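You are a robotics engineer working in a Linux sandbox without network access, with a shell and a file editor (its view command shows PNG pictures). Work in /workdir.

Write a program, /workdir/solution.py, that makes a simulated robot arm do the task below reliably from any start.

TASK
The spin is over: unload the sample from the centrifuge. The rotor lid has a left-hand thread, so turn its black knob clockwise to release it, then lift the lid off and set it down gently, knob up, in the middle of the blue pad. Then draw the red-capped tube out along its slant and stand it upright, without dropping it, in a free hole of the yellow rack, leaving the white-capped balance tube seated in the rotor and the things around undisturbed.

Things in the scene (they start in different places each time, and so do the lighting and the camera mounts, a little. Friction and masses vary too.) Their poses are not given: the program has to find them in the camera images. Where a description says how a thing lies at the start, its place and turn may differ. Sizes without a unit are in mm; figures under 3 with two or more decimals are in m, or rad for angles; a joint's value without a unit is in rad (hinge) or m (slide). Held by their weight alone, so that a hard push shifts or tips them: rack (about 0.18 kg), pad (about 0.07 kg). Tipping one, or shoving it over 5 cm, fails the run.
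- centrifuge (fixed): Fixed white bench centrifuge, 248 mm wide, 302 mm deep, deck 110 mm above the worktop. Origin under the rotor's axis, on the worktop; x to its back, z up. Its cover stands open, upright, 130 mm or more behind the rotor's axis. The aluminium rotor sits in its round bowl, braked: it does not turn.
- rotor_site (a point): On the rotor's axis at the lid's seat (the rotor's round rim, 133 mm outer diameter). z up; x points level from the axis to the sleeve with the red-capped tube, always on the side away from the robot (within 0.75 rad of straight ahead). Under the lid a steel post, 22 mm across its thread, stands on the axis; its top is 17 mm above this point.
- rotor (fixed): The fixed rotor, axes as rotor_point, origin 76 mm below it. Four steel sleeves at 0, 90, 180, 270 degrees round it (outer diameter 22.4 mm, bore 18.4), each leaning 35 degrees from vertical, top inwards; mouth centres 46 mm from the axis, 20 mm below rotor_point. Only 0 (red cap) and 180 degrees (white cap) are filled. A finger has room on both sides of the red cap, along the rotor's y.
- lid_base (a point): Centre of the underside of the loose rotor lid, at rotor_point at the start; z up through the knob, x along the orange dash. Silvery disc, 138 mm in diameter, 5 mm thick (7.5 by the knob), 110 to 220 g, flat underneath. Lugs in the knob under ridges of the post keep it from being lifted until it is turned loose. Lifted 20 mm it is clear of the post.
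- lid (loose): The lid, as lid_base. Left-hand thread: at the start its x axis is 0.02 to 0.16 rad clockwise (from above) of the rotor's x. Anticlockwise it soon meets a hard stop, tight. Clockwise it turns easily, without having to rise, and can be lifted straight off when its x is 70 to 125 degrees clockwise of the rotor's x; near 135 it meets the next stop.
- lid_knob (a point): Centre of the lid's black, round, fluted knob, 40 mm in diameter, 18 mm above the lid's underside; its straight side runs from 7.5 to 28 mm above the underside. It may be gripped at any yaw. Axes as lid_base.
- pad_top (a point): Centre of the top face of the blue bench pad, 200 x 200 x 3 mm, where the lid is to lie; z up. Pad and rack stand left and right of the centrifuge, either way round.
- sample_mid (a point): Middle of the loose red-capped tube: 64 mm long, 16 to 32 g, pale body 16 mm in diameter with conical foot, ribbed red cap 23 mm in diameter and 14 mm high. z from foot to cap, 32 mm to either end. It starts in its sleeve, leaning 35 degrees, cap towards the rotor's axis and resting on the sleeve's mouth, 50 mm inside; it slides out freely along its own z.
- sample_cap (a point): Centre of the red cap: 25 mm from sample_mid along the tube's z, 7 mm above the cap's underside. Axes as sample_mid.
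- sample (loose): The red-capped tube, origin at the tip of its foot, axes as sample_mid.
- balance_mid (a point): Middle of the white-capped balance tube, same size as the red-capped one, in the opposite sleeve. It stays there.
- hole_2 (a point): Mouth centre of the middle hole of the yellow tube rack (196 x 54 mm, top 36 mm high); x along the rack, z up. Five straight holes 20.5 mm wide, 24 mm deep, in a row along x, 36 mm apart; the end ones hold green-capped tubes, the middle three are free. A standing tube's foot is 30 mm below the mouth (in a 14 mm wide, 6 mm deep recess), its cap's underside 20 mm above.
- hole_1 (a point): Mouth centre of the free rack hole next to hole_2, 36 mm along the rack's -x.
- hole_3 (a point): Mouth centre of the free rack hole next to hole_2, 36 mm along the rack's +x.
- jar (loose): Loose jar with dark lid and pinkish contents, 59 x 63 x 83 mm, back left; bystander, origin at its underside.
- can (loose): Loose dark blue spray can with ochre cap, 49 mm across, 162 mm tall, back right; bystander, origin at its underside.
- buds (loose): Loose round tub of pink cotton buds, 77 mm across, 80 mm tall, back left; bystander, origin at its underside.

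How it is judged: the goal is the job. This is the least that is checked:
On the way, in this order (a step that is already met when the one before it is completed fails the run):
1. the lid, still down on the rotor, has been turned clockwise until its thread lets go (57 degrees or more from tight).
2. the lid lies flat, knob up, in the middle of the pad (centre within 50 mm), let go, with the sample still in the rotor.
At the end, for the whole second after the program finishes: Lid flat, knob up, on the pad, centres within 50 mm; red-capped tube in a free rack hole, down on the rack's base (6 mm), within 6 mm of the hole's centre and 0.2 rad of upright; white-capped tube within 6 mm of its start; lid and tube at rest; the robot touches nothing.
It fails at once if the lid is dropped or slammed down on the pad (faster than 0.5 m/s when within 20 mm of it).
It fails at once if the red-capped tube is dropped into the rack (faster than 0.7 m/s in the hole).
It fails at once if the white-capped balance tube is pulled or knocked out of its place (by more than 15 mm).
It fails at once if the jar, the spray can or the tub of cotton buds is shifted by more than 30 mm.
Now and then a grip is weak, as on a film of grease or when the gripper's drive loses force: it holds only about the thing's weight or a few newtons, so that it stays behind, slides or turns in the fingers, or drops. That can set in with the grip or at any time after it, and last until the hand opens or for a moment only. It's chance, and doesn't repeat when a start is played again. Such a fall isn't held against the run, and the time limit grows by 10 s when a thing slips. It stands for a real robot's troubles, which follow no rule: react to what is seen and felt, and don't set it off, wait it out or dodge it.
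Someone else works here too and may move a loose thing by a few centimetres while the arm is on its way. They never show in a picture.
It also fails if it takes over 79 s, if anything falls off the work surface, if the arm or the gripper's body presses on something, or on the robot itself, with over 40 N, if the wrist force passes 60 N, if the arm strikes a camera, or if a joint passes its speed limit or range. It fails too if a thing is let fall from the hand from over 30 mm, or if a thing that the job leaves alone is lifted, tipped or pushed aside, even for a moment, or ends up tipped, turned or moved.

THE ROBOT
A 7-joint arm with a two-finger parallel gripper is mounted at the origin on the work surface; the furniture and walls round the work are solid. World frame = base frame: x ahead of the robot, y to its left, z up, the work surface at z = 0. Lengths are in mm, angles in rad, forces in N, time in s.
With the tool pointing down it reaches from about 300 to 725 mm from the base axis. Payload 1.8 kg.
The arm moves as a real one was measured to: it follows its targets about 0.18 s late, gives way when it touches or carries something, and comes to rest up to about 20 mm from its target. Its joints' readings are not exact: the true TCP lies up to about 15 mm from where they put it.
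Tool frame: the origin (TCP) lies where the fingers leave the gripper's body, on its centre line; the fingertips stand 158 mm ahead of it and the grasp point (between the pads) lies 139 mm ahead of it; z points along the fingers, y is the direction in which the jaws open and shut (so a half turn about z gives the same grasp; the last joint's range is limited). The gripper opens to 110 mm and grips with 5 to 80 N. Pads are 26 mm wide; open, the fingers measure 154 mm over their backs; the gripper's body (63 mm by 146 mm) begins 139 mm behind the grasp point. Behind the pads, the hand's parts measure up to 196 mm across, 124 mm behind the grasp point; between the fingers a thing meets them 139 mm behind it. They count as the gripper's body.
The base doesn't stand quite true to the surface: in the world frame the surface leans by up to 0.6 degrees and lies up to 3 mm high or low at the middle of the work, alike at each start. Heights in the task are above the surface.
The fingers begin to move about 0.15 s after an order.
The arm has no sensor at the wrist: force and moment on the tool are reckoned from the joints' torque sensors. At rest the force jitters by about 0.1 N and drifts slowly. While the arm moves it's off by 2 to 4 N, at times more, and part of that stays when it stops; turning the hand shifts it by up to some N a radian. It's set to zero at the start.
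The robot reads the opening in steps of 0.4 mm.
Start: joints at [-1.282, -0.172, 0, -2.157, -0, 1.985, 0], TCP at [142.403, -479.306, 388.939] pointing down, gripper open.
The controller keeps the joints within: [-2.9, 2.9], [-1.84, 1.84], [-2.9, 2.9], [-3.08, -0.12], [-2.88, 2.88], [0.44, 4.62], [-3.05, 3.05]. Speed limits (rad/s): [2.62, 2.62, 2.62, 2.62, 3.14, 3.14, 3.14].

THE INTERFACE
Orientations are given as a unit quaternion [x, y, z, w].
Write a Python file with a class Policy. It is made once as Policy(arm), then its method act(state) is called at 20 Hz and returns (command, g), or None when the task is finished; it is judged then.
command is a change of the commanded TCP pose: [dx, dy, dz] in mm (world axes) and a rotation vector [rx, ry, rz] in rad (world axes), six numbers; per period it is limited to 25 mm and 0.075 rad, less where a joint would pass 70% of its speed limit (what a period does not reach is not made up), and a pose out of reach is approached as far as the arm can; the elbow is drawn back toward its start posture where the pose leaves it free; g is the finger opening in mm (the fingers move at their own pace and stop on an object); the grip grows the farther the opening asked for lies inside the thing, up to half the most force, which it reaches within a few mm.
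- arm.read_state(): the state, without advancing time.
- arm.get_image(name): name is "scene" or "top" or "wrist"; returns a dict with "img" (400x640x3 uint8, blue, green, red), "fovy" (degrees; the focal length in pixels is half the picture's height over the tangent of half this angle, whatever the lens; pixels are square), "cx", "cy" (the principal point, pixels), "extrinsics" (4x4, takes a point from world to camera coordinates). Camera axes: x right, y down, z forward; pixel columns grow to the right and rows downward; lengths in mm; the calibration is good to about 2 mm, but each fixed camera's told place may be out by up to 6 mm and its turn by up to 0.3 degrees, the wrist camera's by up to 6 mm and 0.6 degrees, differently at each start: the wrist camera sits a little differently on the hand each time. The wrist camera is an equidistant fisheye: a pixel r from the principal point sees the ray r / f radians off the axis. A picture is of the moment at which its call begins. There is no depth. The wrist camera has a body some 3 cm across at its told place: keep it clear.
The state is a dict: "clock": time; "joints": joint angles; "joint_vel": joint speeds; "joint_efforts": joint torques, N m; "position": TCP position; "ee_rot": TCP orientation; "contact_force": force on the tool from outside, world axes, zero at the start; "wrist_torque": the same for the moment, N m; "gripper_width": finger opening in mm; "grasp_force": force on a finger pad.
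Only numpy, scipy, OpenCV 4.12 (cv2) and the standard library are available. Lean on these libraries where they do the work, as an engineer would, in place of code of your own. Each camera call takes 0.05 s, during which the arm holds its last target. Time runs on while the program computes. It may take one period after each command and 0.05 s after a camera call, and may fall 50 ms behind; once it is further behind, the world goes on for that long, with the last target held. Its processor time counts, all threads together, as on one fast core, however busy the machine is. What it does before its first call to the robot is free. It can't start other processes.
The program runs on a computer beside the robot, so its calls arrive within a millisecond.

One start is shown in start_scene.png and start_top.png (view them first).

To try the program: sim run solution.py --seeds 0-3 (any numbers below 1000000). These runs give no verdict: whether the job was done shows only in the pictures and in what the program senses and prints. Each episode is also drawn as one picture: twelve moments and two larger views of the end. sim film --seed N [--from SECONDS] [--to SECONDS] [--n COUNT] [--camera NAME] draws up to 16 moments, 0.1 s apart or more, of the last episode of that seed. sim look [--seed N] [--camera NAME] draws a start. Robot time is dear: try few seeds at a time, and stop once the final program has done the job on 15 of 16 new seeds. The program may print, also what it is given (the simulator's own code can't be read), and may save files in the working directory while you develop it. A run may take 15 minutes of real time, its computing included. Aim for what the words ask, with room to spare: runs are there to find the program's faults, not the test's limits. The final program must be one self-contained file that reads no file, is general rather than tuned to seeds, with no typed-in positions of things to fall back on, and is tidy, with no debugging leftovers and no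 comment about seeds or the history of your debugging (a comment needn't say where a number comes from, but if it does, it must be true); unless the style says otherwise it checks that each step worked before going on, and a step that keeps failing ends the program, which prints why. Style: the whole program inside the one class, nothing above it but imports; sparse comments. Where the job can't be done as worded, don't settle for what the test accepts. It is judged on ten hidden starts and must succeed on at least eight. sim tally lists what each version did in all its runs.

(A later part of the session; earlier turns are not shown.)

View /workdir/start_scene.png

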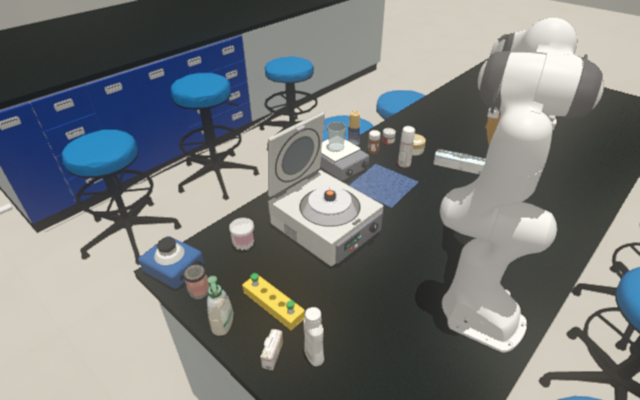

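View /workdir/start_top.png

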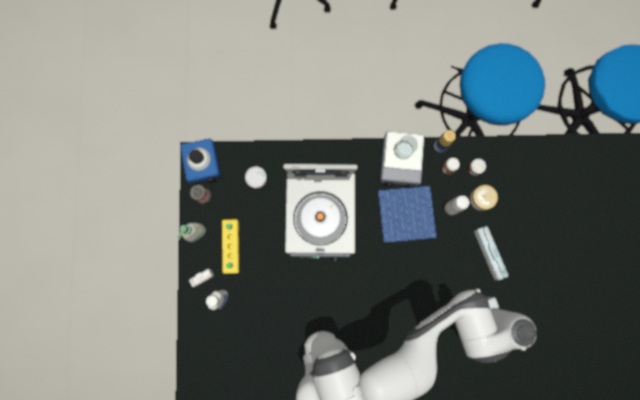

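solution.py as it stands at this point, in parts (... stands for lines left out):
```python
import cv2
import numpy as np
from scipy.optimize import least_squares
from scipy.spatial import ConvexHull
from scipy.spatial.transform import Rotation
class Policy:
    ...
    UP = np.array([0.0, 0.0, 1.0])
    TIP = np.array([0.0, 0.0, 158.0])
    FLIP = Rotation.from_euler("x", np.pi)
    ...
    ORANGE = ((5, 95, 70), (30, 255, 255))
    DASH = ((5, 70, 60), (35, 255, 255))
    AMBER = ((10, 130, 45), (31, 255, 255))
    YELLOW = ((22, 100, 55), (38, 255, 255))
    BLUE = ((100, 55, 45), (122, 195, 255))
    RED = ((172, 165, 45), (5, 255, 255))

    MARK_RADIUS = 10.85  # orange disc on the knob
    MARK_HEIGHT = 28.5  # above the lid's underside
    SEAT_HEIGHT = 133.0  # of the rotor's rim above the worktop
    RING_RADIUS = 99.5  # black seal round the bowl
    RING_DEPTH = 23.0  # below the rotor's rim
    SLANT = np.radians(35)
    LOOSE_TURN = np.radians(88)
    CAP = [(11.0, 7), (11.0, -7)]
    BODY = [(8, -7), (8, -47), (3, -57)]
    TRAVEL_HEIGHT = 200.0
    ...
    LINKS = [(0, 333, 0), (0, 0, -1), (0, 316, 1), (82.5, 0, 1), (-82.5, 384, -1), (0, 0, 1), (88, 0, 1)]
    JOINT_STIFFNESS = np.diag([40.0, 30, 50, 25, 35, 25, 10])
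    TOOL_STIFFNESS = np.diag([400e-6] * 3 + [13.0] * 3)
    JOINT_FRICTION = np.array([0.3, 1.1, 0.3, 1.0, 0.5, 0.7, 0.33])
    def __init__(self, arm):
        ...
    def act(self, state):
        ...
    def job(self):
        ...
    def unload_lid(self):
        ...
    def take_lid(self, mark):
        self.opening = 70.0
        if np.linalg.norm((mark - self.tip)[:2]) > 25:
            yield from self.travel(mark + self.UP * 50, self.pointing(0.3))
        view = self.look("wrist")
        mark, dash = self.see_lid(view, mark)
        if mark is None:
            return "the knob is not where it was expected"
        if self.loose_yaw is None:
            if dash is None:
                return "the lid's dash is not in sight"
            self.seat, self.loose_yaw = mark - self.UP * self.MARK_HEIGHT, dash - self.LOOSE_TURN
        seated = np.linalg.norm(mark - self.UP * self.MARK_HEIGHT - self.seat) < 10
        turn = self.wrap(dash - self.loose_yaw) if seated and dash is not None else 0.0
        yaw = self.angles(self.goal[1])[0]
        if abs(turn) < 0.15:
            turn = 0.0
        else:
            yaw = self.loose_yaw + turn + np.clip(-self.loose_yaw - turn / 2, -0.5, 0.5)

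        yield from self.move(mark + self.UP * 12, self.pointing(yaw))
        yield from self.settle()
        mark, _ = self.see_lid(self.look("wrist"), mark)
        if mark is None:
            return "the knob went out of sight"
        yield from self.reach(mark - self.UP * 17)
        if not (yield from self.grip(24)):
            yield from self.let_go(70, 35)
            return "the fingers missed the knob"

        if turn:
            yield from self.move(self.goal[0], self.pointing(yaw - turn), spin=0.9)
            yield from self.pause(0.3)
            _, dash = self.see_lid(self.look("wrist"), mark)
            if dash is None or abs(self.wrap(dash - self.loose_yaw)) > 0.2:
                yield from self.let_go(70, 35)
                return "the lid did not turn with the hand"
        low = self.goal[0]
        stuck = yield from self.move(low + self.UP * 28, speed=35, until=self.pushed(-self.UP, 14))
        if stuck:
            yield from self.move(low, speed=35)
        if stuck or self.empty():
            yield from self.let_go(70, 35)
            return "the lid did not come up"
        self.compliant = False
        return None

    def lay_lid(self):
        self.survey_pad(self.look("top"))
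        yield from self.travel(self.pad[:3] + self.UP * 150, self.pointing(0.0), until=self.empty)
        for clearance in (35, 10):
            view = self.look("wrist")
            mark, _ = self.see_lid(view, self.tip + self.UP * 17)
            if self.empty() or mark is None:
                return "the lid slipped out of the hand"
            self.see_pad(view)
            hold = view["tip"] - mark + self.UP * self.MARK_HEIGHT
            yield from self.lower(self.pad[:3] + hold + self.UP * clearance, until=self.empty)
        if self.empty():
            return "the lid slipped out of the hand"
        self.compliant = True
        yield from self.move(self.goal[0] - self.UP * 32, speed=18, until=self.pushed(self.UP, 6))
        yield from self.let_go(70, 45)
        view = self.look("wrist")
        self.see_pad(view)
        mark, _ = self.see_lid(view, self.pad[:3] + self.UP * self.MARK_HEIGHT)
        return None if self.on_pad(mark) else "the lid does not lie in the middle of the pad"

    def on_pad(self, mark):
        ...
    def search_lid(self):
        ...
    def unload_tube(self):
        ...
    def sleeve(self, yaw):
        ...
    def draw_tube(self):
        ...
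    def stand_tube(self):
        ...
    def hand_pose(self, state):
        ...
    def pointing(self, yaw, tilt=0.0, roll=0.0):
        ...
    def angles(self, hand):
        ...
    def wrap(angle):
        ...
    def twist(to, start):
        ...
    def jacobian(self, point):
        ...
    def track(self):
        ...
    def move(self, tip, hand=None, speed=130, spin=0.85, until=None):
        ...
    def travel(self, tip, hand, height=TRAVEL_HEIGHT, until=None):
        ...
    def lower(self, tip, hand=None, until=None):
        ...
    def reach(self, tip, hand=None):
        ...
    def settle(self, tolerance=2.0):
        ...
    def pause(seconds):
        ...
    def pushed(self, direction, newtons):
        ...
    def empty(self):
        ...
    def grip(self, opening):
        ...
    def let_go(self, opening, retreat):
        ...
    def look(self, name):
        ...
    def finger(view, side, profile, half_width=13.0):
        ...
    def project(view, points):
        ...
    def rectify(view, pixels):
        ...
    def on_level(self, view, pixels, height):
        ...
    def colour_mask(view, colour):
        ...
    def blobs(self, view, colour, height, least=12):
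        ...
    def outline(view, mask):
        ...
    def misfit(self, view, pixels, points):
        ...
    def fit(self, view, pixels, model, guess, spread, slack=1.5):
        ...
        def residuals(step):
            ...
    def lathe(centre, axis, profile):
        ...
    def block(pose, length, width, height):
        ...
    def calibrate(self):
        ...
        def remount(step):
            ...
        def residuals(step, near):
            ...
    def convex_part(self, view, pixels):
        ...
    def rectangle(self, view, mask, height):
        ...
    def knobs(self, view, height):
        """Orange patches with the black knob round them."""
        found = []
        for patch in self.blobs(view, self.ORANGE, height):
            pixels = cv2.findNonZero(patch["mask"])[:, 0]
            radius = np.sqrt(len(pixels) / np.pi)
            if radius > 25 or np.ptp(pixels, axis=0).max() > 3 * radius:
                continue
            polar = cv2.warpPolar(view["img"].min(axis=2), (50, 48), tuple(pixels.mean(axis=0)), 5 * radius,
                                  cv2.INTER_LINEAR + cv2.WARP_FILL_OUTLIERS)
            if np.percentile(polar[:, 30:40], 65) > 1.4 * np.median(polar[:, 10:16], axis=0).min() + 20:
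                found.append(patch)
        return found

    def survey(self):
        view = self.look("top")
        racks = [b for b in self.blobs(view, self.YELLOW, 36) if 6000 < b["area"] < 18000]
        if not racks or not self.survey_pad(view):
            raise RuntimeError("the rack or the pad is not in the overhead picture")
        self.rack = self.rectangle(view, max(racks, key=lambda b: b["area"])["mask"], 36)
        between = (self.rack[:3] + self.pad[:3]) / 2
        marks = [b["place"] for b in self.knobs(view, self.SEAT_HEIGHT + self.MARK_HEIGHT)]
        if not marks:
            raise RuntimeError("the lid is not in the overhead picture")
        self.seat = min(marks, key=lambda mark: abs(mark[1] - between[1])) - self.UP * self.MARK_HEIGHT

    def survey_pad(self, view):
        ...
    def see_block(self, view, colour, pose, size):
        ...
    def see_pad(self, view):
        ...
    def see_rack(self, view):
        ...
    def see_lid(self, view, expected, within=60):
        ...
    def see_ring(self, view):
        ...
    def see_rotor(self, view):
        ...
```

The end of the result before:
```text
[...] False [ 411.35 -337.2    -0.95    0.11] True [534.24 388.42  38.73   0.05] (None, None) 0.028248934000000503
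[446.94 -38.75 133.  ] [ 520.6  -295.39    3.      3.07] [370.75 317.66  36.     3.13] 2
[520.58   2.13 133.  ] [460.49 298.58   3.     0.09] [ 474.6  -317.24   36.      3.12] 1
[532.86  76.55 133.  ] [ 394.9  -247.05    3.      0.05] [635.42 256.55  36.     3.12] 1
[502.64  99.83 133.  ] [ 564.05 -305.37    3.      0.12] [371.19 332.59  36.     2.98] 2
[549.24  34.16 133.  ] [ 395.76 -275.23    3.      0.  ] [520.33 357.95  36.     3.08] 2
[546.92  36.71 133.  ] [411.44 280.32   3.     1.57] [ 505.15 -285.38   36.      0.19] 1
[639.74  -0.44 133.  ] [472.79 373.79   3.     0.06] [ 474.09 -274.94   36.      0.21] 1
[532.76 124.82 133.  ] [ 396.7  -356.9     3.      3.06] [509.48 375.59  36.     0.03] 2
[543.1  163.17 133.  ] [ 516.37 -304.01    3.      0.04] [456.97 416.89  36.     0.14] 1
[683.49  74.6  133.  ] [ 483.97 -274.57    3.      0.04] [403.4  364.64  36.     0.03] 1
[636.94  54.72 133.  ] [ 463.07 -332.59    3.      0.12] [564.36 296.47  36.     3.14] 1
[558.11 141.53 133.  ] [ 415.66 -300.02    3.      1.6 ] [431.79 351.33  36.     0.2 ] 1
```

```bash
cd /workdir; python3 - <<'E'
s=open('solution.py').read()
s=s.replace("MARK_HEIGHT = 28.5","MARK_HEIGHT = 31.0").replace("SEAT_HEIGHT = 133.0","SEAT_HEIGHT = 131.0").replace("RING_RADIUS = 99.5","RING_RADIUS = 98.7").replace("self.UP * 17","self.UP * 19")
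s=s.replace("""                found.append(patch)
        return found

    def survey""","""                found.append(dict(patch, halo=np.percentile(polar[:, 30:40], 30)))
        return found

    def survey""")
s=s.replace("""        between = (self.rack[:3] + self.pad[:3]) / 2
        marks = [b["place"] for b in self.knobs(view, self.SEAT_HEIGHT + self.MARK_HEIGHT)]
""","""        marks = self.knobs(view, self.SEAT_HEIGHT + self.MARK_HEIGHT)
""").replace("min(marks, key=lambda mark: abs(mark[1] - between[1]))",'max(marks, key=lambda b: b["halo"])["place"]')
open('solution.py','w').write(s)
E
cat > harness.txt <<'E'

import pickle, sys, traceback
_P=Policy
class Policy(_P):
    def __init__(s,arm):
        np.set_printoptions(precision=1,suppress=True,linewidth=200)
        s.log=[];s.pics=[];s.name=None;super().__init__(arm)
    def where(s):
        g=s.steps;n=[]
        while g is not None and hasattr(g,'gi_frame') and g.gi_frame: n.append('%s:%d'%(g.gi_code.co_name,g.gi_frame.f_lineno));g=g.gi_yieldfrom
        return '/'.join(n[2:])
    def look(s,n):
        v=super().look(n)
        if s.name is None: s.name='d/r_%d.pkl'%(int(v['img'].sum())%100000)
        f=sys._getframe(1)
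        s.pics.append(dict({k:x for k,x in v.items() if k!='hsv'},cam=n,t=s.state['clock'],tag='%s:%d'%(f.f_code.co_name,f.f_lineno),mem={k:getattr(s,k,None) for k in('seat','pad','rack','in_hand')}));return v
    def act(s,st):
        try: r=super().act(st)
        except Exception: print(traceback.format_exc());r=None
        s.log.append(dict(st,tip=s.tip,goal=s.goal[0],e=s.error,b=s.bias,w=s.where(),g=s.opening))
        if r is None:
            s.look('wrist');s.look('scene');print('LOG',s.name,'seat',s.seat,'pad',s.pad,'rack',s.rack,'mount',s.mount[:3,3]);pickle.dump((s.log,s.pics),open(s.name,'wb'))
        return r
E
cat > go.sh <<'E'
cat solution.py harness.txt $2 > dev.py; sim run dev.py --seeds $1 > out.txt; cat out.txt
awk '/^seed [0-9]+:/{s=$2;sub(":","",s)} /LOG/{system("mv "$2" d/seed"s".pkl")}' out.txt
E
cat > show.py <<'E'
import pickle,sys,numpy as np,cv2
np.set_printoptions(precision=1,suppress=True,linewidth=200)
log,pics=pickle.load(open('d/seed%s.pkl'%sys.argv[1],'rb'));a,b=float(sys.argv[2]),float(sys.argv[3]);k=int(sys.argv[4])
if k:
  for l in log[::k]:
    if a<=l['clock']<=b: print('%.2f'%l['clock'],l['tip'],'e',l['e'][:3],'F',l['contact_force'],'%.1f %.0f'%(l['gripper_width'],l['grasp_force']),l['w'])
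full=len(sys.argv)>5
ims=[cv2.putText(p['img'].copy() if full else cv2.resize(p['img'][90:290,180:420] if p['cam']=='wrist' else p['img'][100:350,170:470],(480,400),interpolation=cv2.INTER_CUBIC),'%.1f %s'%(p['t'],p['tag']),(10,390),0,.6,(255,0,255),2) for p in pics if a<=p['t']<=b]
n=3 if full else 4
ims+=[ims[0]*0]*(-len(ims)%n);cv2.imwrite('m.png',np.vstack([np.hstack(ims[i:i+n]) for i in range(0,len(ims),n)]))
E
time sh go.sh 0-2; python3 show.py 0 0 99 5
```

View /workdir/m.png

```text
seed 0: ran (41.6 s)
  peaks (forces smoothed over 0.04 s; joint_speed as a share of its limit): {'wrist_N': 8.41, 'joint_speed': 0.56}
  printed:
    LOG d/r_17588.pkl seat [520.4   7.3 132.6] pad [ 410.5 -338.2   -1.2    1.7] rack [533.6 387.5  40.9   0.1] mount [-1.  -5.1  1.8]
seed 1: ran (42.4 s)
  peaks (forces smoothed over 0.04 s; joint_speed as a share of its limit): {'wrist_N': 7.29, 'joint_speed': 0.58}
  printed:
    LOG d/r_41687.pkl seat [636.7 -26.7 132.7] pad [ 518.4 -365.4   -0.4    1.5] rack [537.4 391.5  36.    0.2] mount [ 5.2 -4.1  1.2]
seed 2: ran (40.85 s)
  peaks (forces smoothed over 0.04 s; joint_speed as a share of its limit): {'wrist_N': 10.06, 'joint_speed': 0.57}; upsets: ['pad was moved 19 mm at 12.5 s']
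  printed:
    LOG d/r_96957.pkl seat [445.7  31.9 131.6] pad [ 409.  -283.2   -1.1    0. ] rack [469.6 332.1  40.    0.1] mount [ 0.2 -6.4 -0.9]
seed 0 drawn, picture: /workdir/pics/film_7_0.png
seed 1 drawn, picture: /workdir/pics/film_7_1.png
seed 2 drawn, picture: /workdir/pics/film_7_2.png
3 run
0.00 [ 142.2 -478.6  226.1] e [0. 0. 0.] F [0. 0. 0.] 110.4 0 take_lid:91/travel:305/move:295
0.35 [ 142.5 -478.2  225.7] e [0.3 0.3 0.4] F [-1.  -1.2  0.4] 84.7 0 take_lid:91/travel:305/move:295
0.60 [ 156.1 -464.2  222.7] e [3.6 8.4 2.7] F [-1.8 -1.5 -1.7] 69.9 0 take_lid:91/travel:305/move:295
0.85 [ 197.5 -418.7  222.8] e [-1.1 10.7  1.3] F [-1.3 -1.  -0. ] 69.9 0 take_lid:91/travel:305/move:295
1.10 [ 249.3 -351.5  222.5] e [-2.4  9.4 -0.3] F [-4.1 -0.3 -1.2] 69.9 0 take_lid:91/travel:305/move:295
1.35 [ 307.3 -271.3  220.7] e [-1.7  5.7 -0.7] F [-6.1 -1.8 -1.1] 69.9 0 take_lid:91/travel:305/move:295
1.60 [ 361.5 -186.9  218.1] e [ 5.   0.8 -0.4] F [-7.   0.5 -2.1] 69.9 0 take_lid:91/travel:305/move:295
1.85 [ 416.7 -116.4  216.1] e [ 7.3  5.3 -0.6] F [-8.1 -3.8 -0.8] 69.9 0 take_lid:91/travel:305/move:295
2.10 [466.9 -48.8 212.6] e [5.3 0.6 1.1] F [-10.1  -4.2  -1.9] 69.9 0 take_lid:91/travel:305/move:295
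2.35 [501.8  -3.9 210.5] e [ 3.6 -1.1  2. ] F [-8.8 -6.1 -3. ] 69.9 0 take_lid:91/travel:305/move:295
2.60 [520.3  16.1 208.7] e [-2.6 -5.   3.3] F [-8.5 -5.4 -1.3] 69.9 0 take_lid:91/travel:308/settle:328/pause:337
2.85 [521.9  11.6 211.1] e [-4.1 -0.5  0.9] F [-9.8 -6.8 -1.2] 69.9 0 take_lid:91/travel:308/settle:332
3.10 [519.    9.6 213.1] e [-1.3  1.5 -1.1] F [-7.8 -5.6 -1.5] 69.9 0 take_lid:91/travel:308/settle:332
3.40 [517.   13.  212.1] e [ 0.7 -1.8 -0.1] F [-9.6 -6.   0.1] 69.9 0 take_lid:108/move:295
3.65 [518.4   5.3 197.6] e [ 0.   0.7 -4.4] F [-10.1  -6.   -1.1] 69.9 0 take_lid:108/move:295
3.90 [517.8  -0.7 170.8] e [1.4 1.7 3.6] F [-10.1  -7.3  -1.4] 69.9 0 take_lid:109/settle:328/pause:337
4.15 [518.6   2.8 170.3] e [ 0.6 -1.9  4.2] F [-9.9 -5.4 -0.7] 69.9 0 take_lid:109/settle:332
4.40 [519.8   2.3 177.8] e [-0.7 -1.4 -3.4] F [-10.6  -6.8  -2.8] 69.9 0 take_lid:109/settle:332
4.65 [518.5  -1.5 174.6] e [ 0.7  2.5 -0.1] F [-10.9  -7.4  -1.1] 69.9 0 take_lid:109/settle:332
4.90 [518.8   2.  172.4] e [ 0.4 -1.   2.1] F [-10.7  -6.9  -1.5] 69.9 0 take_lid:109/settle:332
5.20 [519.8   1.2 176. ] e [-0.7 -0.2 -1.6] F [-11.5  -7.6  -0.5] 69.9 0 take_lid:113/reach:323/move:295
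5.45 [518.2  -1.  172.4] e [ 0.9  2.1 -1.9] F [-10.3  -7.8   0.2] 69.9 0 take_lid:113/reach:323/move:295
5.70 [518.9   3.4 159.4] e [ 0.2 -1.9 -0.4] F [-9.7 -7.7 -1.7] 69.9 0 take_lid:113/reach:323/move:295
5.95 [518.7   2.2 146.2] e [ 0.4 -0.4  1.2] F [-9.1 -7.3 -1.5] 69.9 0 take_lid:113/reach:323/move:295
6.20 [518.3   0.4 141.6] e [0.7 1.5 1.9] F [-9.4 -5.8 -1.6] 69.9 0 take_lid:113/reach:325/settle:328/pause:337
6.45 [518.9   3.4 143.3] e [ 0.1 -1.5  0.2] F [-9.6 -6.  -1.2] 69.9 0 take_lid:113/reach:325/settle:332
6.70 [519.5   2.2 144.8] e [-0.4 -0.3 -1.3] F [-9.7 -5.1 -1.1] 69.9 0 take_lid:113/reach:325/settle:332
6.95 [519.6   0.3 143.4] e [-0.5  1.6  0.1] F [-11.1  -5.5  -0.7] 69.9 0 take_lid:113/reach:325/settle:332
7.20 [519.6   2.9 142.3] e [-0.6 -1.   1.2] F [-10.3  -4.9  -0.9] 69.9 0 take_lid:113/reach:325/settle:332
7.45 [519.7   2.7 144.8] e [-0.7 -0.8 -1.3] F [-9.4 -7.4 -2.2] 69.9 0 take_lid:114/grip:349/pause:337
7.70 [519.3   2.  145.4] e [-0.3 -0.1 -1.9] F [-8.1 -6.1 -2. ] 34.8 40 take_lid:114/grip:349/pause:337
7.95 [519.3   2.  145.4] e [-0.3 -0.1 -1.9] F [-8.  -6.  -2.1] 34.8 40 take_lid:119/move:295
8.20 [519.3   2.  145.4] e [-0.3 -0.1 -1.9] F [-8.8 -6.1 -1.1] 34.8 40 take_lid:119/move:295
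8.45 [519.3   1.7 145.4] e [-0.3  0.2 -1.9] F [-10.3  -4.8   0.6] 34.8 40 take_lid:119/move:295
8.70 [519.5   1.7 145.5] e [-0.4  0.2 -2. ] F [-10.2  -2.9   1. ] 34.8 40 take_lid:119/move:295
8.95 [519.6   1.6 146. ] e [-0.5  0.3 -2.5] F [-9.8 -2.4  0.9] 34.8 40 take_lid:119/move:295
9.20 [520.2   2.1 146.4] e [-1.2 -0.2 -2.9] F [-5.7 -0.3  1.8] 34.8 40 take_lid:119/move:295
9.45 [520.4   1.9 146.6] e [-1.4  0.  -3.1] F [-4.9  0.9  0.3] 34.8 40 take_lid:119/move:295
9.70 [520.5   1.9 146.7] e [-1.5  0.  -3.2] F [-3.  -0.8  0.5] 34.8 40 take_lid:120/pause:337
9.95 [520.6   1.7 146.7] e [-1.6  0.2 -3.2] F [-2.4 -0.5  2.1] 34.8 40 take_lid:126/move:295
10.25 [520.7   1.7 146.9] e [-1.6  0.3 -2.4] F [-2.1 -0.3  0. ] 34.8 40 take_lid:126/move:295
10.50 [520.2   1.7 149.7] e [-1.1  0.2  4.2] F [-1.5  1.7 -2.8] 34.8 40 take_lid:126/move:295
10.75 [519.9   0.4 161.1] e [-0.8  1.5  4.5] F [-2.4  0.7 -2. ] 34.8 40 take_lid:126/move:295
11.05 [519.2  -2.2 171.1] e [-0.1  4.1  0.4] F [-1.6  0.8 -3.6] 34.8 40 lay_lid:137/travel:305/move:295
11.30 [518.1  -1.6 181.7] e [0.9 3.5 6.4] F [-3.7  0.5 -4.1] 34.8 40 lay_lid:137/travel:305/move:295
11.55 [519.9  -2.6 201.6] e [-1.2  3.4 -1.6] F [-2.   2.3 -2.4] 34.8 40 lay_lid:137/travel:305/move:295
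11.80 [510.7 -26.7 201.7] e [-2.7 -5.5 -1.7] F [-0.9  3.4 -3. ] 34.8 40 lay_lid:137/travel:305/move:295
12.05 [490.7 -94.1 199.2] e [-4.  -3.9  0.8] F [-4.3  1.3 -3. ] 34.8 40 lay_lid:137/travel:305/move:295
12.30 [ 461.7 -176.3  202. ] e [-1.1 -2.2 -2. ] F [-6.5  0.  -2.6] 34.8 40 lay_lid:137/travel:305/move:295
12.55 [ 433.8 -249.4  201. ] e [ 1.9 -5.8 -1. ] F [-7.8 -1.4 -1.4] 34.8 40 lay_lid:137/travel:305/move:295
12.80 [ 415.5 -309.9  200. ] e [ 2.4 -0.2  0. ] F [-7.5 -3.2 -3.1] 34.8 40 lay_lid:137/travel:305/move:295
13.05 [ 409.3 -330.   197.1] e [3.5 4.  1.8] F [-8.4 -4.9 -1.6] 34.8 40 lay_lid:137/travel:307/move:295
13.30 [ 414.8 -324.   180.2] e [-2.  -2.  -6.9] F [-9.5 -5.  -1.5] 34.8 40 lay_lid:137/travel:307/move:295
13.55 [ 411.  -324.3  150.3] e [ 1.8 -1.7  2.7] F [-9.3 -2.5 -3.6] 34.8 40 lay_lid:137/travel:308/settle:328/pause:337
13.80 [ 411.  -328.1  148.4] e [1.8 2.  4.6] F [-8.2 -4.  -2.7] 34.8 40 lay_lid:137/travel:308/settle:332
14.05 [ 415.8 -325.8  157. ] e [-3.1 -0.2 -4. ] F [-10.   -2.2  -2.1] 34.8 40 lay_lid:137/travel:308/settle:332
14.30 [ 412.  -324.7  154.3] e [ 0.8 -1.4 -1.3] F [-10.2  -3.5  -2. ] 34.8 40 lay_lid:137/travel:308/settle:332
14.55 [ 410.5 -325.2  151.2] e [ 2.3 -0.9  1.8] F [-9.9 -4.5 -2. ] 34.8 40 lay_lid:137/travel:308/settle:332
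14.85 [ 413.5 -325.7  153. ] e [-0.7 -0.3  0. ] F [-9.  -3.9 -2.9] 34.8 40 lay_lid:145/lower:313/move:295
15.10 [ 411.1 -333.   153.5] e [-0.1 -1.7 -0.5] F [-9.9 -3.1 -1.6] 34.8 40 lay_lid:145/lower:314/move:295
15.35 [ 407.7 -342.9  150.2] e [ 2.2  2.6 -1.2] F [-9.4 -4.6 -1.8] 34.8 40 lay_lid:145/lower:314/move:295
15.60 [ 411.7 -340.3  122.8] e [-1.9 -0.  -8.8] F [-8.4 -3.7 -1.1] 34.8 40 lay_lid:145/lower:314/move:295
15.85 [ 410.  -338.2   73.1] e [-0.2 -2.2 -3.7] F [-11.   -3.8  -2.1] 34.8 40 lay_lid:145/lower:314/move:295
16.10 [ 406.6 -340.    42.4] e [ 3.2 -0.3  5.1] F [-9.4 -3.3 -3.4] 34.8 40 lay_lid:145/lower:315/settle:328/pause:337
16.35 [ 413.2 -341.2   46.8] e [-3.4  0.8  0.6] F [-11.5  -4.5  -1.1] 34.8 40 lay_lid:145/lower:315/settle:332
16.60 [ 413.4 -340.7   52.2] e [-3.6  0.4 -4.7] F [-8.3 -2.7 -2.6] 34.8 40 lay_lid:145/lower:315/settle:332
16.85 [ 408.5 -339.3   47.9] e [ 1.3 -1.1 -0.5] F [-9.2 -3.1 -2.9] 34.8 40 lay_lid:145/lower:314/move:295
17.15 [ 410.5 -338.3   44.8] e [-0.5 -1.7 -1.2] F [-9.1 -4.  -1.2] 34.8 40 lay_lid:145/lower:314/move:295
17.40 [ 410.2 -337.5   28.3] e [ 0.8 -0.8 -4.6] F [-9.4 -5.  -3. ] 34.8 40 lay_lid:145/lower:315/settle:328/pause:337
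17.65 [ 409.4 -335.9   16.6] e [ 1.6 -2.3  6. ] F [-10.7  -5.   -5.9] 34.8 40 lay_lid:145/lower:315/settle:332
17.90 [ 414.2 -340.1   23.2] e [-3.2  1.9 -0.6] F [-9.4 -2.4 -4. ] 34.8 40 lay_lid:145/lower:315/settle:332
18.15 [ 412.6 -338.9   24.8] e [-1.6  0.7 -2.3] F [-7.9 -3.1 -2.1] 34.8 40 lay_lid:145/lower:315/settle:332
18.40 [ 410.4 -337.1   22.5] e [ 0.7 -1.1  0. ] F [-8.5 -5.3 -2.5] 34.8 40 lay_lid:149/move:295
18.65 [ 409.7 -336.8   21. ] e [ 1.3 -1.4 -0.1] F [-8.7 -4.5 -1.7] 34.8 40 lay_lid:149/move:295
18.90 [ 409.4 -336.8   17.4] e [ 1.6 -1.4 -0.9] F [-7.8 -4.9 -2.3] 34.8 40 lay_lid:149/move:295
19.15 [ 409.6 -337.1   13. ] e [ 1.4 -1.1 -2.5] F [-8.  -4.3  0.1] 34.8 40 lay_lid:150/let_go:354/pause:337
19.40 [ 410.3 -337.5   11.9] e [ 0.8 -0.7 -4.1] F [-9.1 -4.4 -1.5] 66.2 0 lay_lid:150/let_go:354/pause:337
19.65 [ 410.2 -337.1    9.8] e [ 0.8 -1.1 -1.9] F [-7.8 -2.7 -0.1] 69.9 0 lay_lid:150/let_go:356/move:295
19.90 [ 410.8 -338.8   13.7] e [0.  0.7 2.8] F [-8.3 -3.1 -1.4] 69.9 0 lay_lid:150/let_go:356/move:295
20.15 [ 413.2 -340.1   40.9] e [-3.   2.7  5.5] F [-8.8 -3.2 -1.1] 69.9 0 lay_lid:150/let_go:357/pause:337
20.40 [ 412.2 -339.    64.5] e [-2.1  1.7 -9.5] F [-8.8 -5.1  0.5] 69.9 0 draw_tube:194/travel:305/move:295
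20.70 [ 407.6 -334.9   59.3] e [ 2.5 -2.4 -0.2] F [-8.  -3.2 -2.1] 49.9 0 draw_tube:194/travel:305/move:295
20.95 [ 411.3 -337.1   84.6] e [-1.3 -0.2 11.3] F [-8.7 -3.1 -2.8] 43.8 0 draw_tube:194/travel:305/move:295
21.20 [ 412.7 -337.7  143.9] e [-2.6  0.4  5.1] F [-9.9 -3.4  0.3] 43.8 0 draw_tube:194/travel:305/move:295
21.45 [ 410.7 -336.1  194.3] e [-0.6 -1.2 -3.1] F [-10.3  -1.5  -1.5] 43.8 0 draw_tube:194/travel:305/move:295
21.70 [ 411.3 -334.4  204.3] e [ 0.2  1.4 -4.3] F [-9.1 -4.6 -1.8] 43.8 0 draw_tube:194/travel:305/move:295
21.95 [ 428.5 -303.3  196. ] e [-2.8 12.7  4. ] F [-10.   -4.8  -3.2] 43.8 0 draw_tube:194/travel:305/move:295
22.20 [ 458.6 -228.7  200.1] e [-8.6 10.5 -0.1] F [-9.6 -3.4 -3.1] 43.8 0 draw_tube:194/travel:305/move:295
22.45 [ 484.3 -138.1  202.6] e [-6.2  3.7 -2.6] F [-8.2 -3.5 -1.5] 43.8 0 draw_tube:194/travel:305/move:295
22.70 [503.6 -58.7 200.8] e [ 0.2  0.4 -0.8] F [-6.9 -3.3 -5. ] 43.8 0 draw_tube:194/travel:305/move:295
22.95 [516.7  -8.7 200.6] e [ 3.7  0.3 -0.6] F [-7.8 -3.5 -3.6] 43.8 0 draw_tube:194/travel:307/move:295
23.20 [522.    2.8 197.4] e [ 1.6 -1.7 -1.1] F [-9.8 -3.  -3.6] 43.8 0 draw_tube:194/travel:307/move:295
23.45 [523.2  -1.  179.4] e [ 0.4  2.  -2.4] F [-8.4 -3.1 -3.7] 43.8 0 draw_tube:194/travel:308/settle:328/pause:337
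23.70 [522.5   1.8 169.5] e [ 1.2 -0.8  6.5] F [-8.3 -5.5 -3.5] 43.8 0 draw_tube:194/travel:308/settle:332
24.00 [523.7   1.  179.2] e [-0.1  0.1 -3.3] F [-8.3 -3.7 -5.9] 43.8 0 draw_tube:194/travel:307/move:295
24.25 [525.    3.3 174.5] e [ 3.1 -0.5 -4.5] F [-6.9 -3.7 -3. ] 43.8 0 draw_tube:194/travel:307/move:295
24.50 [538.1   9.  154.1] e [ 6.7  0.4 -6.5] F [-10.2  -3.1  -4.5] 43.8 0 draw_tube:194/travel:307/move:295
24.75 [552.3  10.2 132.5] e [0.  2.  5.2] F [-10.4  -3.9  -4.8] 43.8 0 draw_tube:194/travel:308/settle:328/pause:337
25.00 [555.6  11.9 133.6] e [-3.3  0.3  4.1] F [-7.5 -5.1 -4.8] 43.8 0 draw_tube:194/travel:308/settle:332
25.25 [553.2  11.5 141.8] e [-0.9  0.7 -4.1] F [-8.6 -5.  -5. ] 43.8 0 draw_tube:194/travel:308/settle:332
25.50 [551.   12.4 138. ] e [ 1.3 -0.2 -0.3] F [-8.7 -4.5 -3.1] 43.8 0 draw_tube:194/travel:308/settle:332
25.80 [552.8  13.1 134.7] e [-0.3 -0.9  2.8] F [-8.7 -4.7 -2.1] 43.8 0 draw_tube:192/reach:323/move:295
26.05 [555.4  12.5 132.8] e [ 1.7  0.5 -2.1] F [-8.7 -4.5 -1. ] 43.8 0 draw_tube:192/reach:323/move:295
26.30 [561.2  14.7 122.5] e [ 2.6 -0.7 -1.7] F [-8.9 -4.9 -5.5] 43.8 0 draw_tube:192/reach:323/move:295
26.55 [567.8  14.8 112.3] e [-0.4 -0.3  3.4] F [-9.3 -4.8 -4.2] 43.8 0 draw_tube:192/reach:325/settle:328/pause:337
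26.80 [569.1  13.6 113.9] e [-1.7  0.9  1.8] F [-9.  -5.5 -4.9] 43.8 0 draw_tube:192/reach:325/settle:332
27.05 [568.   13.7 118. ] e [-0.7  0.9 -2.3] F [-8.4 -4.8 -5.2] 43.8 0 draw_tube:192/reach:325/settle:332
27.30 [567.3  14.3 116.8] e [ 0.1  0.2 -1.1] F [-7.2 -4.7 -5.8] 43.8 0 draw_tube:192/reach:325/settle:332
27.55 [568.4  14.5 114.3] e [-1.1  0.1  1.4] F [-7.8 -4.  -3.8] 43.8 0 draw_tube:198/grip:349/pause:337
27.80 [568.9  15.1 114.1] e [-1.5 -0.5  1.6] F [-9.7 -4.4 -2.9] 17.8 40 draw_tube:198/grip:349/pause:337
28.10 [568.9  15.1 114.1] e [-1.5 -0.5  1.6] F [-9.9 -4.6 -2.7] 17.8 40 draw_tube:205/move:295
28.35 [568.7  15.1 114.4] e [-2.3 -0.7  2.7] F [-4.2 -4.9 -8.1] 17.8 40 draw_tube:205/move:295
28.60 [567.9  15.  115.4] e [-6.1 -1.3  8.2] F [-3.1 -3.7 -9.7] 17.8 40 draw_tube:205/move:295
28.85 [560.9  14.  127.6] e [-5.  -1.2  4.6] F [-9.2 -3.  -6.1] 17.4 40 draw_tube:205/move:295
29.10 [553.2  12.8 138.3] e [-1.9 -0.7  0.6] F [-8.3 -6.4 -4.6] 17.4 40 draw_tube:208/move:295
29.40 [551.2  12.5 141.9] e [-1.2 -0.6 -0.8] F [-7.6 -5.5 -5.7] 17.4 40 draw_tube:208/move:295
29.65 [549.   12.5 145.6] e [-2.3 -1.1  2.6] F [-7.7 -5.1 -6.8] 17.4 40 draw_tube:208/move:295
29.90 [544.1  12.  157.3] e [-1.9 -1.3  0.8] F [-9.2 -3.  -5.2] 17.4 40 draw_tube:208/move:295
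30.20 [538.   11.  168.5] e [ 0.9 -0.8 -3.3] F [-7.7 -3.8 -4.1] 17.4 40 stand_tube:223/travel:305/move:295
30.45 [536.2  11.3 170.9] e [ 2.4 -1.2  3.9] F [-7.  -4.3 -5.8] 17.4 40 stand_tube:223/travel:305/move:295
30.70 [540.2  11.8 200.9] e [-1.7 -1.7 10. ] F [-6.6 -4.2 -3.8] 17.4 40 stand_tube:223/travel:305/move:295
30.95 [539.7  11.8 240.7] e [-1.2 -1.7 -1.8] F [-9.  -4.5 -3.4] 17.4 40 stand_tube:223/travel:305/move:295
31.20 [533.4  22.3 242.3] e [ 3.2  4.2 -2.3] F [-8.1 -6.4 -5. ] 17.4 40 stand_tube:223/travel:305/move:295
31.45 [525.1  76.7 237.3] e [4.8 7.  2.7] F [-9.4 -5.7 -3.9] 17.4 40 stand_tube:223/travel:305/move:295
31.70 [512.6 156.3 243. ] e [ 7.7  9.1 -3. ] F [-8.3 -4.4 -2.2] 17.4 40 stand_tube:223/travel:305/move:295
31.95 [498.5 243.7 244.8] e [11.3 10.4 -4.8] F [-10.   -4.5  -1.1] 17.4 40 stand_tube:223/travel:305/move:295
32.20 [490.7 322.6 243.6] e [10.   9.7 -3.6] F [-10.   -2.5  -1.4] 17.4 40 stand_tube:223/travel:305/move:295
32.45 [488.5 378.9 239.5] e [6.2 3.6 0.5] F [-9.6 -3.1 -2.2] 17.4 40 stand_tube:223/travel:307/move:295
32.70 [493.9 395.4 231.9] e [-0.2 -3.4  3.9] F [-9.3 -3.3  1. ] 17.4 40 stand_tube:223/travel:307/move:295
32.95 [499.3 390.9 209.8] e [-5.6  1.1 -7.1] F [-9.3 -4.8  0.8] 17.4 40 stand_tube:223/travel:307/move:295
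33.20 [494.6 390.9 169.9] e [-0.9  1.  -0.2] F [-9.4 -4.  -0.2] 17.4 40 stand_tube:223/travel:308/settle:328/pause:337
33.45 [493.9 391.  160. ] e [-0.3  1.   5.5] F [-8.2 -3.1 -0.7] 17.4 40 stand_tube:223/travel:308/settle:332
33.80 [494.8 392.  169.8] e [-1.1 -0.  -4.3] F [-8.9 -3.  -1. ] 17.4 40 stand_tube:223/travel:307/move:295
34.05 [495.7 389.7 162.7] e [-0.7  1.3 -4.9] F [-9.1 -3.2  0.1] 17.4 40 stand_tube:223/travel:307/move:295
34.30 [500.3 385.6 133.2] e [-0.1  1.4 -4.3] F [-8.9 -2.9  0.4] 17.4 40 stand_tube:223/travel:307/move:295
34.55 [502.4 383.  111. ] e [0.2 2.4 5. ] F [-9.7 -4.1  1.3] 17.4 40 stand_tube:223/travel:308/settle:328/pause:337
34.80 [504.8 386.7 115.3] e [-2.2 -1.3  0.7] F [-8.8 -4.6  0.5] 17.4 40 stand_tube:223/travel:308/settle:332
35.05 [503.2 388.6 119.9] e [-0.7 -3.2 -3.9] F [-8.5 -3.1 -1. ] 17.4 40 stand_tube:223/travel:308/settle:332
35.30 [502.4 383.8 116.6] e [ 0.1  1.6 -0.6] F [-10.   -4.   -0.6] 17.4 40 stand_tube:223/travel:307/move:295
35.65 [501.7 384.2 114.1] e [ 0.6  1.2 -2. ] F [-8.5 -4.6 -0.5] 17.4 40 stand_tube:223/travel:307/move:295
35.90 [499.6 386.1  98.5] e [ 1.9 -0.3 -2. ] F [-10.2  -3.8   1. ] 17.4 40 stand_tube:223/travel:308/settle:328/pause:337
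36.15 [500.4 384.2  91.6] e [1.1 1.6 5. ] F [-8.4 -3.6  1.2] 17.4 40 stand_tube:223/travel:308/settle:332
36.40 [504.1 387.3  97.6] e [-2.6 -1.5 -1. ] F [-9.7 -3.8 -0.9] 17.4 40 stand_tube:223/travel:308/settle:332
36.65 [501.8 387.8  97.6] e [-0.3 -2.  -1.1] F [-10.9  -2.9  -0.5] 17.4 40 stand_tube:223/travel:308/settle:332
37.00 [502.  384.9  96.2] e [-0.5  0.9  0.3] F [-8.7 -3.   0.2] 17.4 40 stand_tube:228/move:295
37.25 [500.7 385.   95.3] e [ 0.8  0.8 -0.4] F [-8.5 -4.6  0.9] 17.4 40 stand_tube:228/move:295
37.50 [499.4 385.8  91.4] e [ 2.   0.  -1.1] F [-8.1 -5.   0.9] 17.4 40 stand_tube:228/move:295
37.75 [501.  384.5  84.3] e [ 0.4  1.3 -0.7] F [-9.3 -5.1  1.8] 17.4 40 stand_tube:228/move:295
38.00 [501.2 385.1  75.8] e [ 0.3  0.7 -0. ] F [-9.7 -3.1 -0.1] 17.4 40 stand_tube:228/move:295
38.25 [500.8 385.9  67.8] e [ 0.6 -0.1 -0.1] F [-7.5 -6.   0.1] 17.4 40 stand_tube:228/move:295
38.50 [500.5 386.4  60.1] e [ 1.  -0.6 -0.1] F [-8.4 -3.4 -0.2] 17.4 40 stand_tube:228/move:295
38.75 [501.5 385.3  55.3] e [-0.1  0.5 -1.6] F [-9.8 -2.6  4.8] 17.4 40 stand_tube:231/let_go:354/pause:337
39.05 [501.9 385.3  54.5] e [-0.4  0.5 -3.5] F [-9.4 -2.6  0.5] 37.8 0 stand_tube:231/let_go:354/pause:337
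39.30 [502.  384.3  50.2] e [-0.5  1.5  0.8] F [-9.7 -2.9 -0.1] 43.8 0 stand_tube:231/let_go:356/move:295
39.55 [503.  385.1  52.1] e [-1.1  0.6  2.5] F [-9.6 -2.  -1.1] 43.8 0 stand_tube:231/let_go:356/move:295
39.80 [506.9 386.5  75. ] e [-1.7 -1.6  6.5] F [-8.7 -3.1 -0.1] 43.8 0 stand_tube:231/let_go:356/move:295
40.05 [510.6 385.5 103.4] e [-3.2 -1.2 -3.5] F [-8.8 -3.4 -0.8] 43.8 0 stand_tube:231/let_go:357/pause:337

real	2m36.682s
user	0m0.055s
sys	0m0.024s
```

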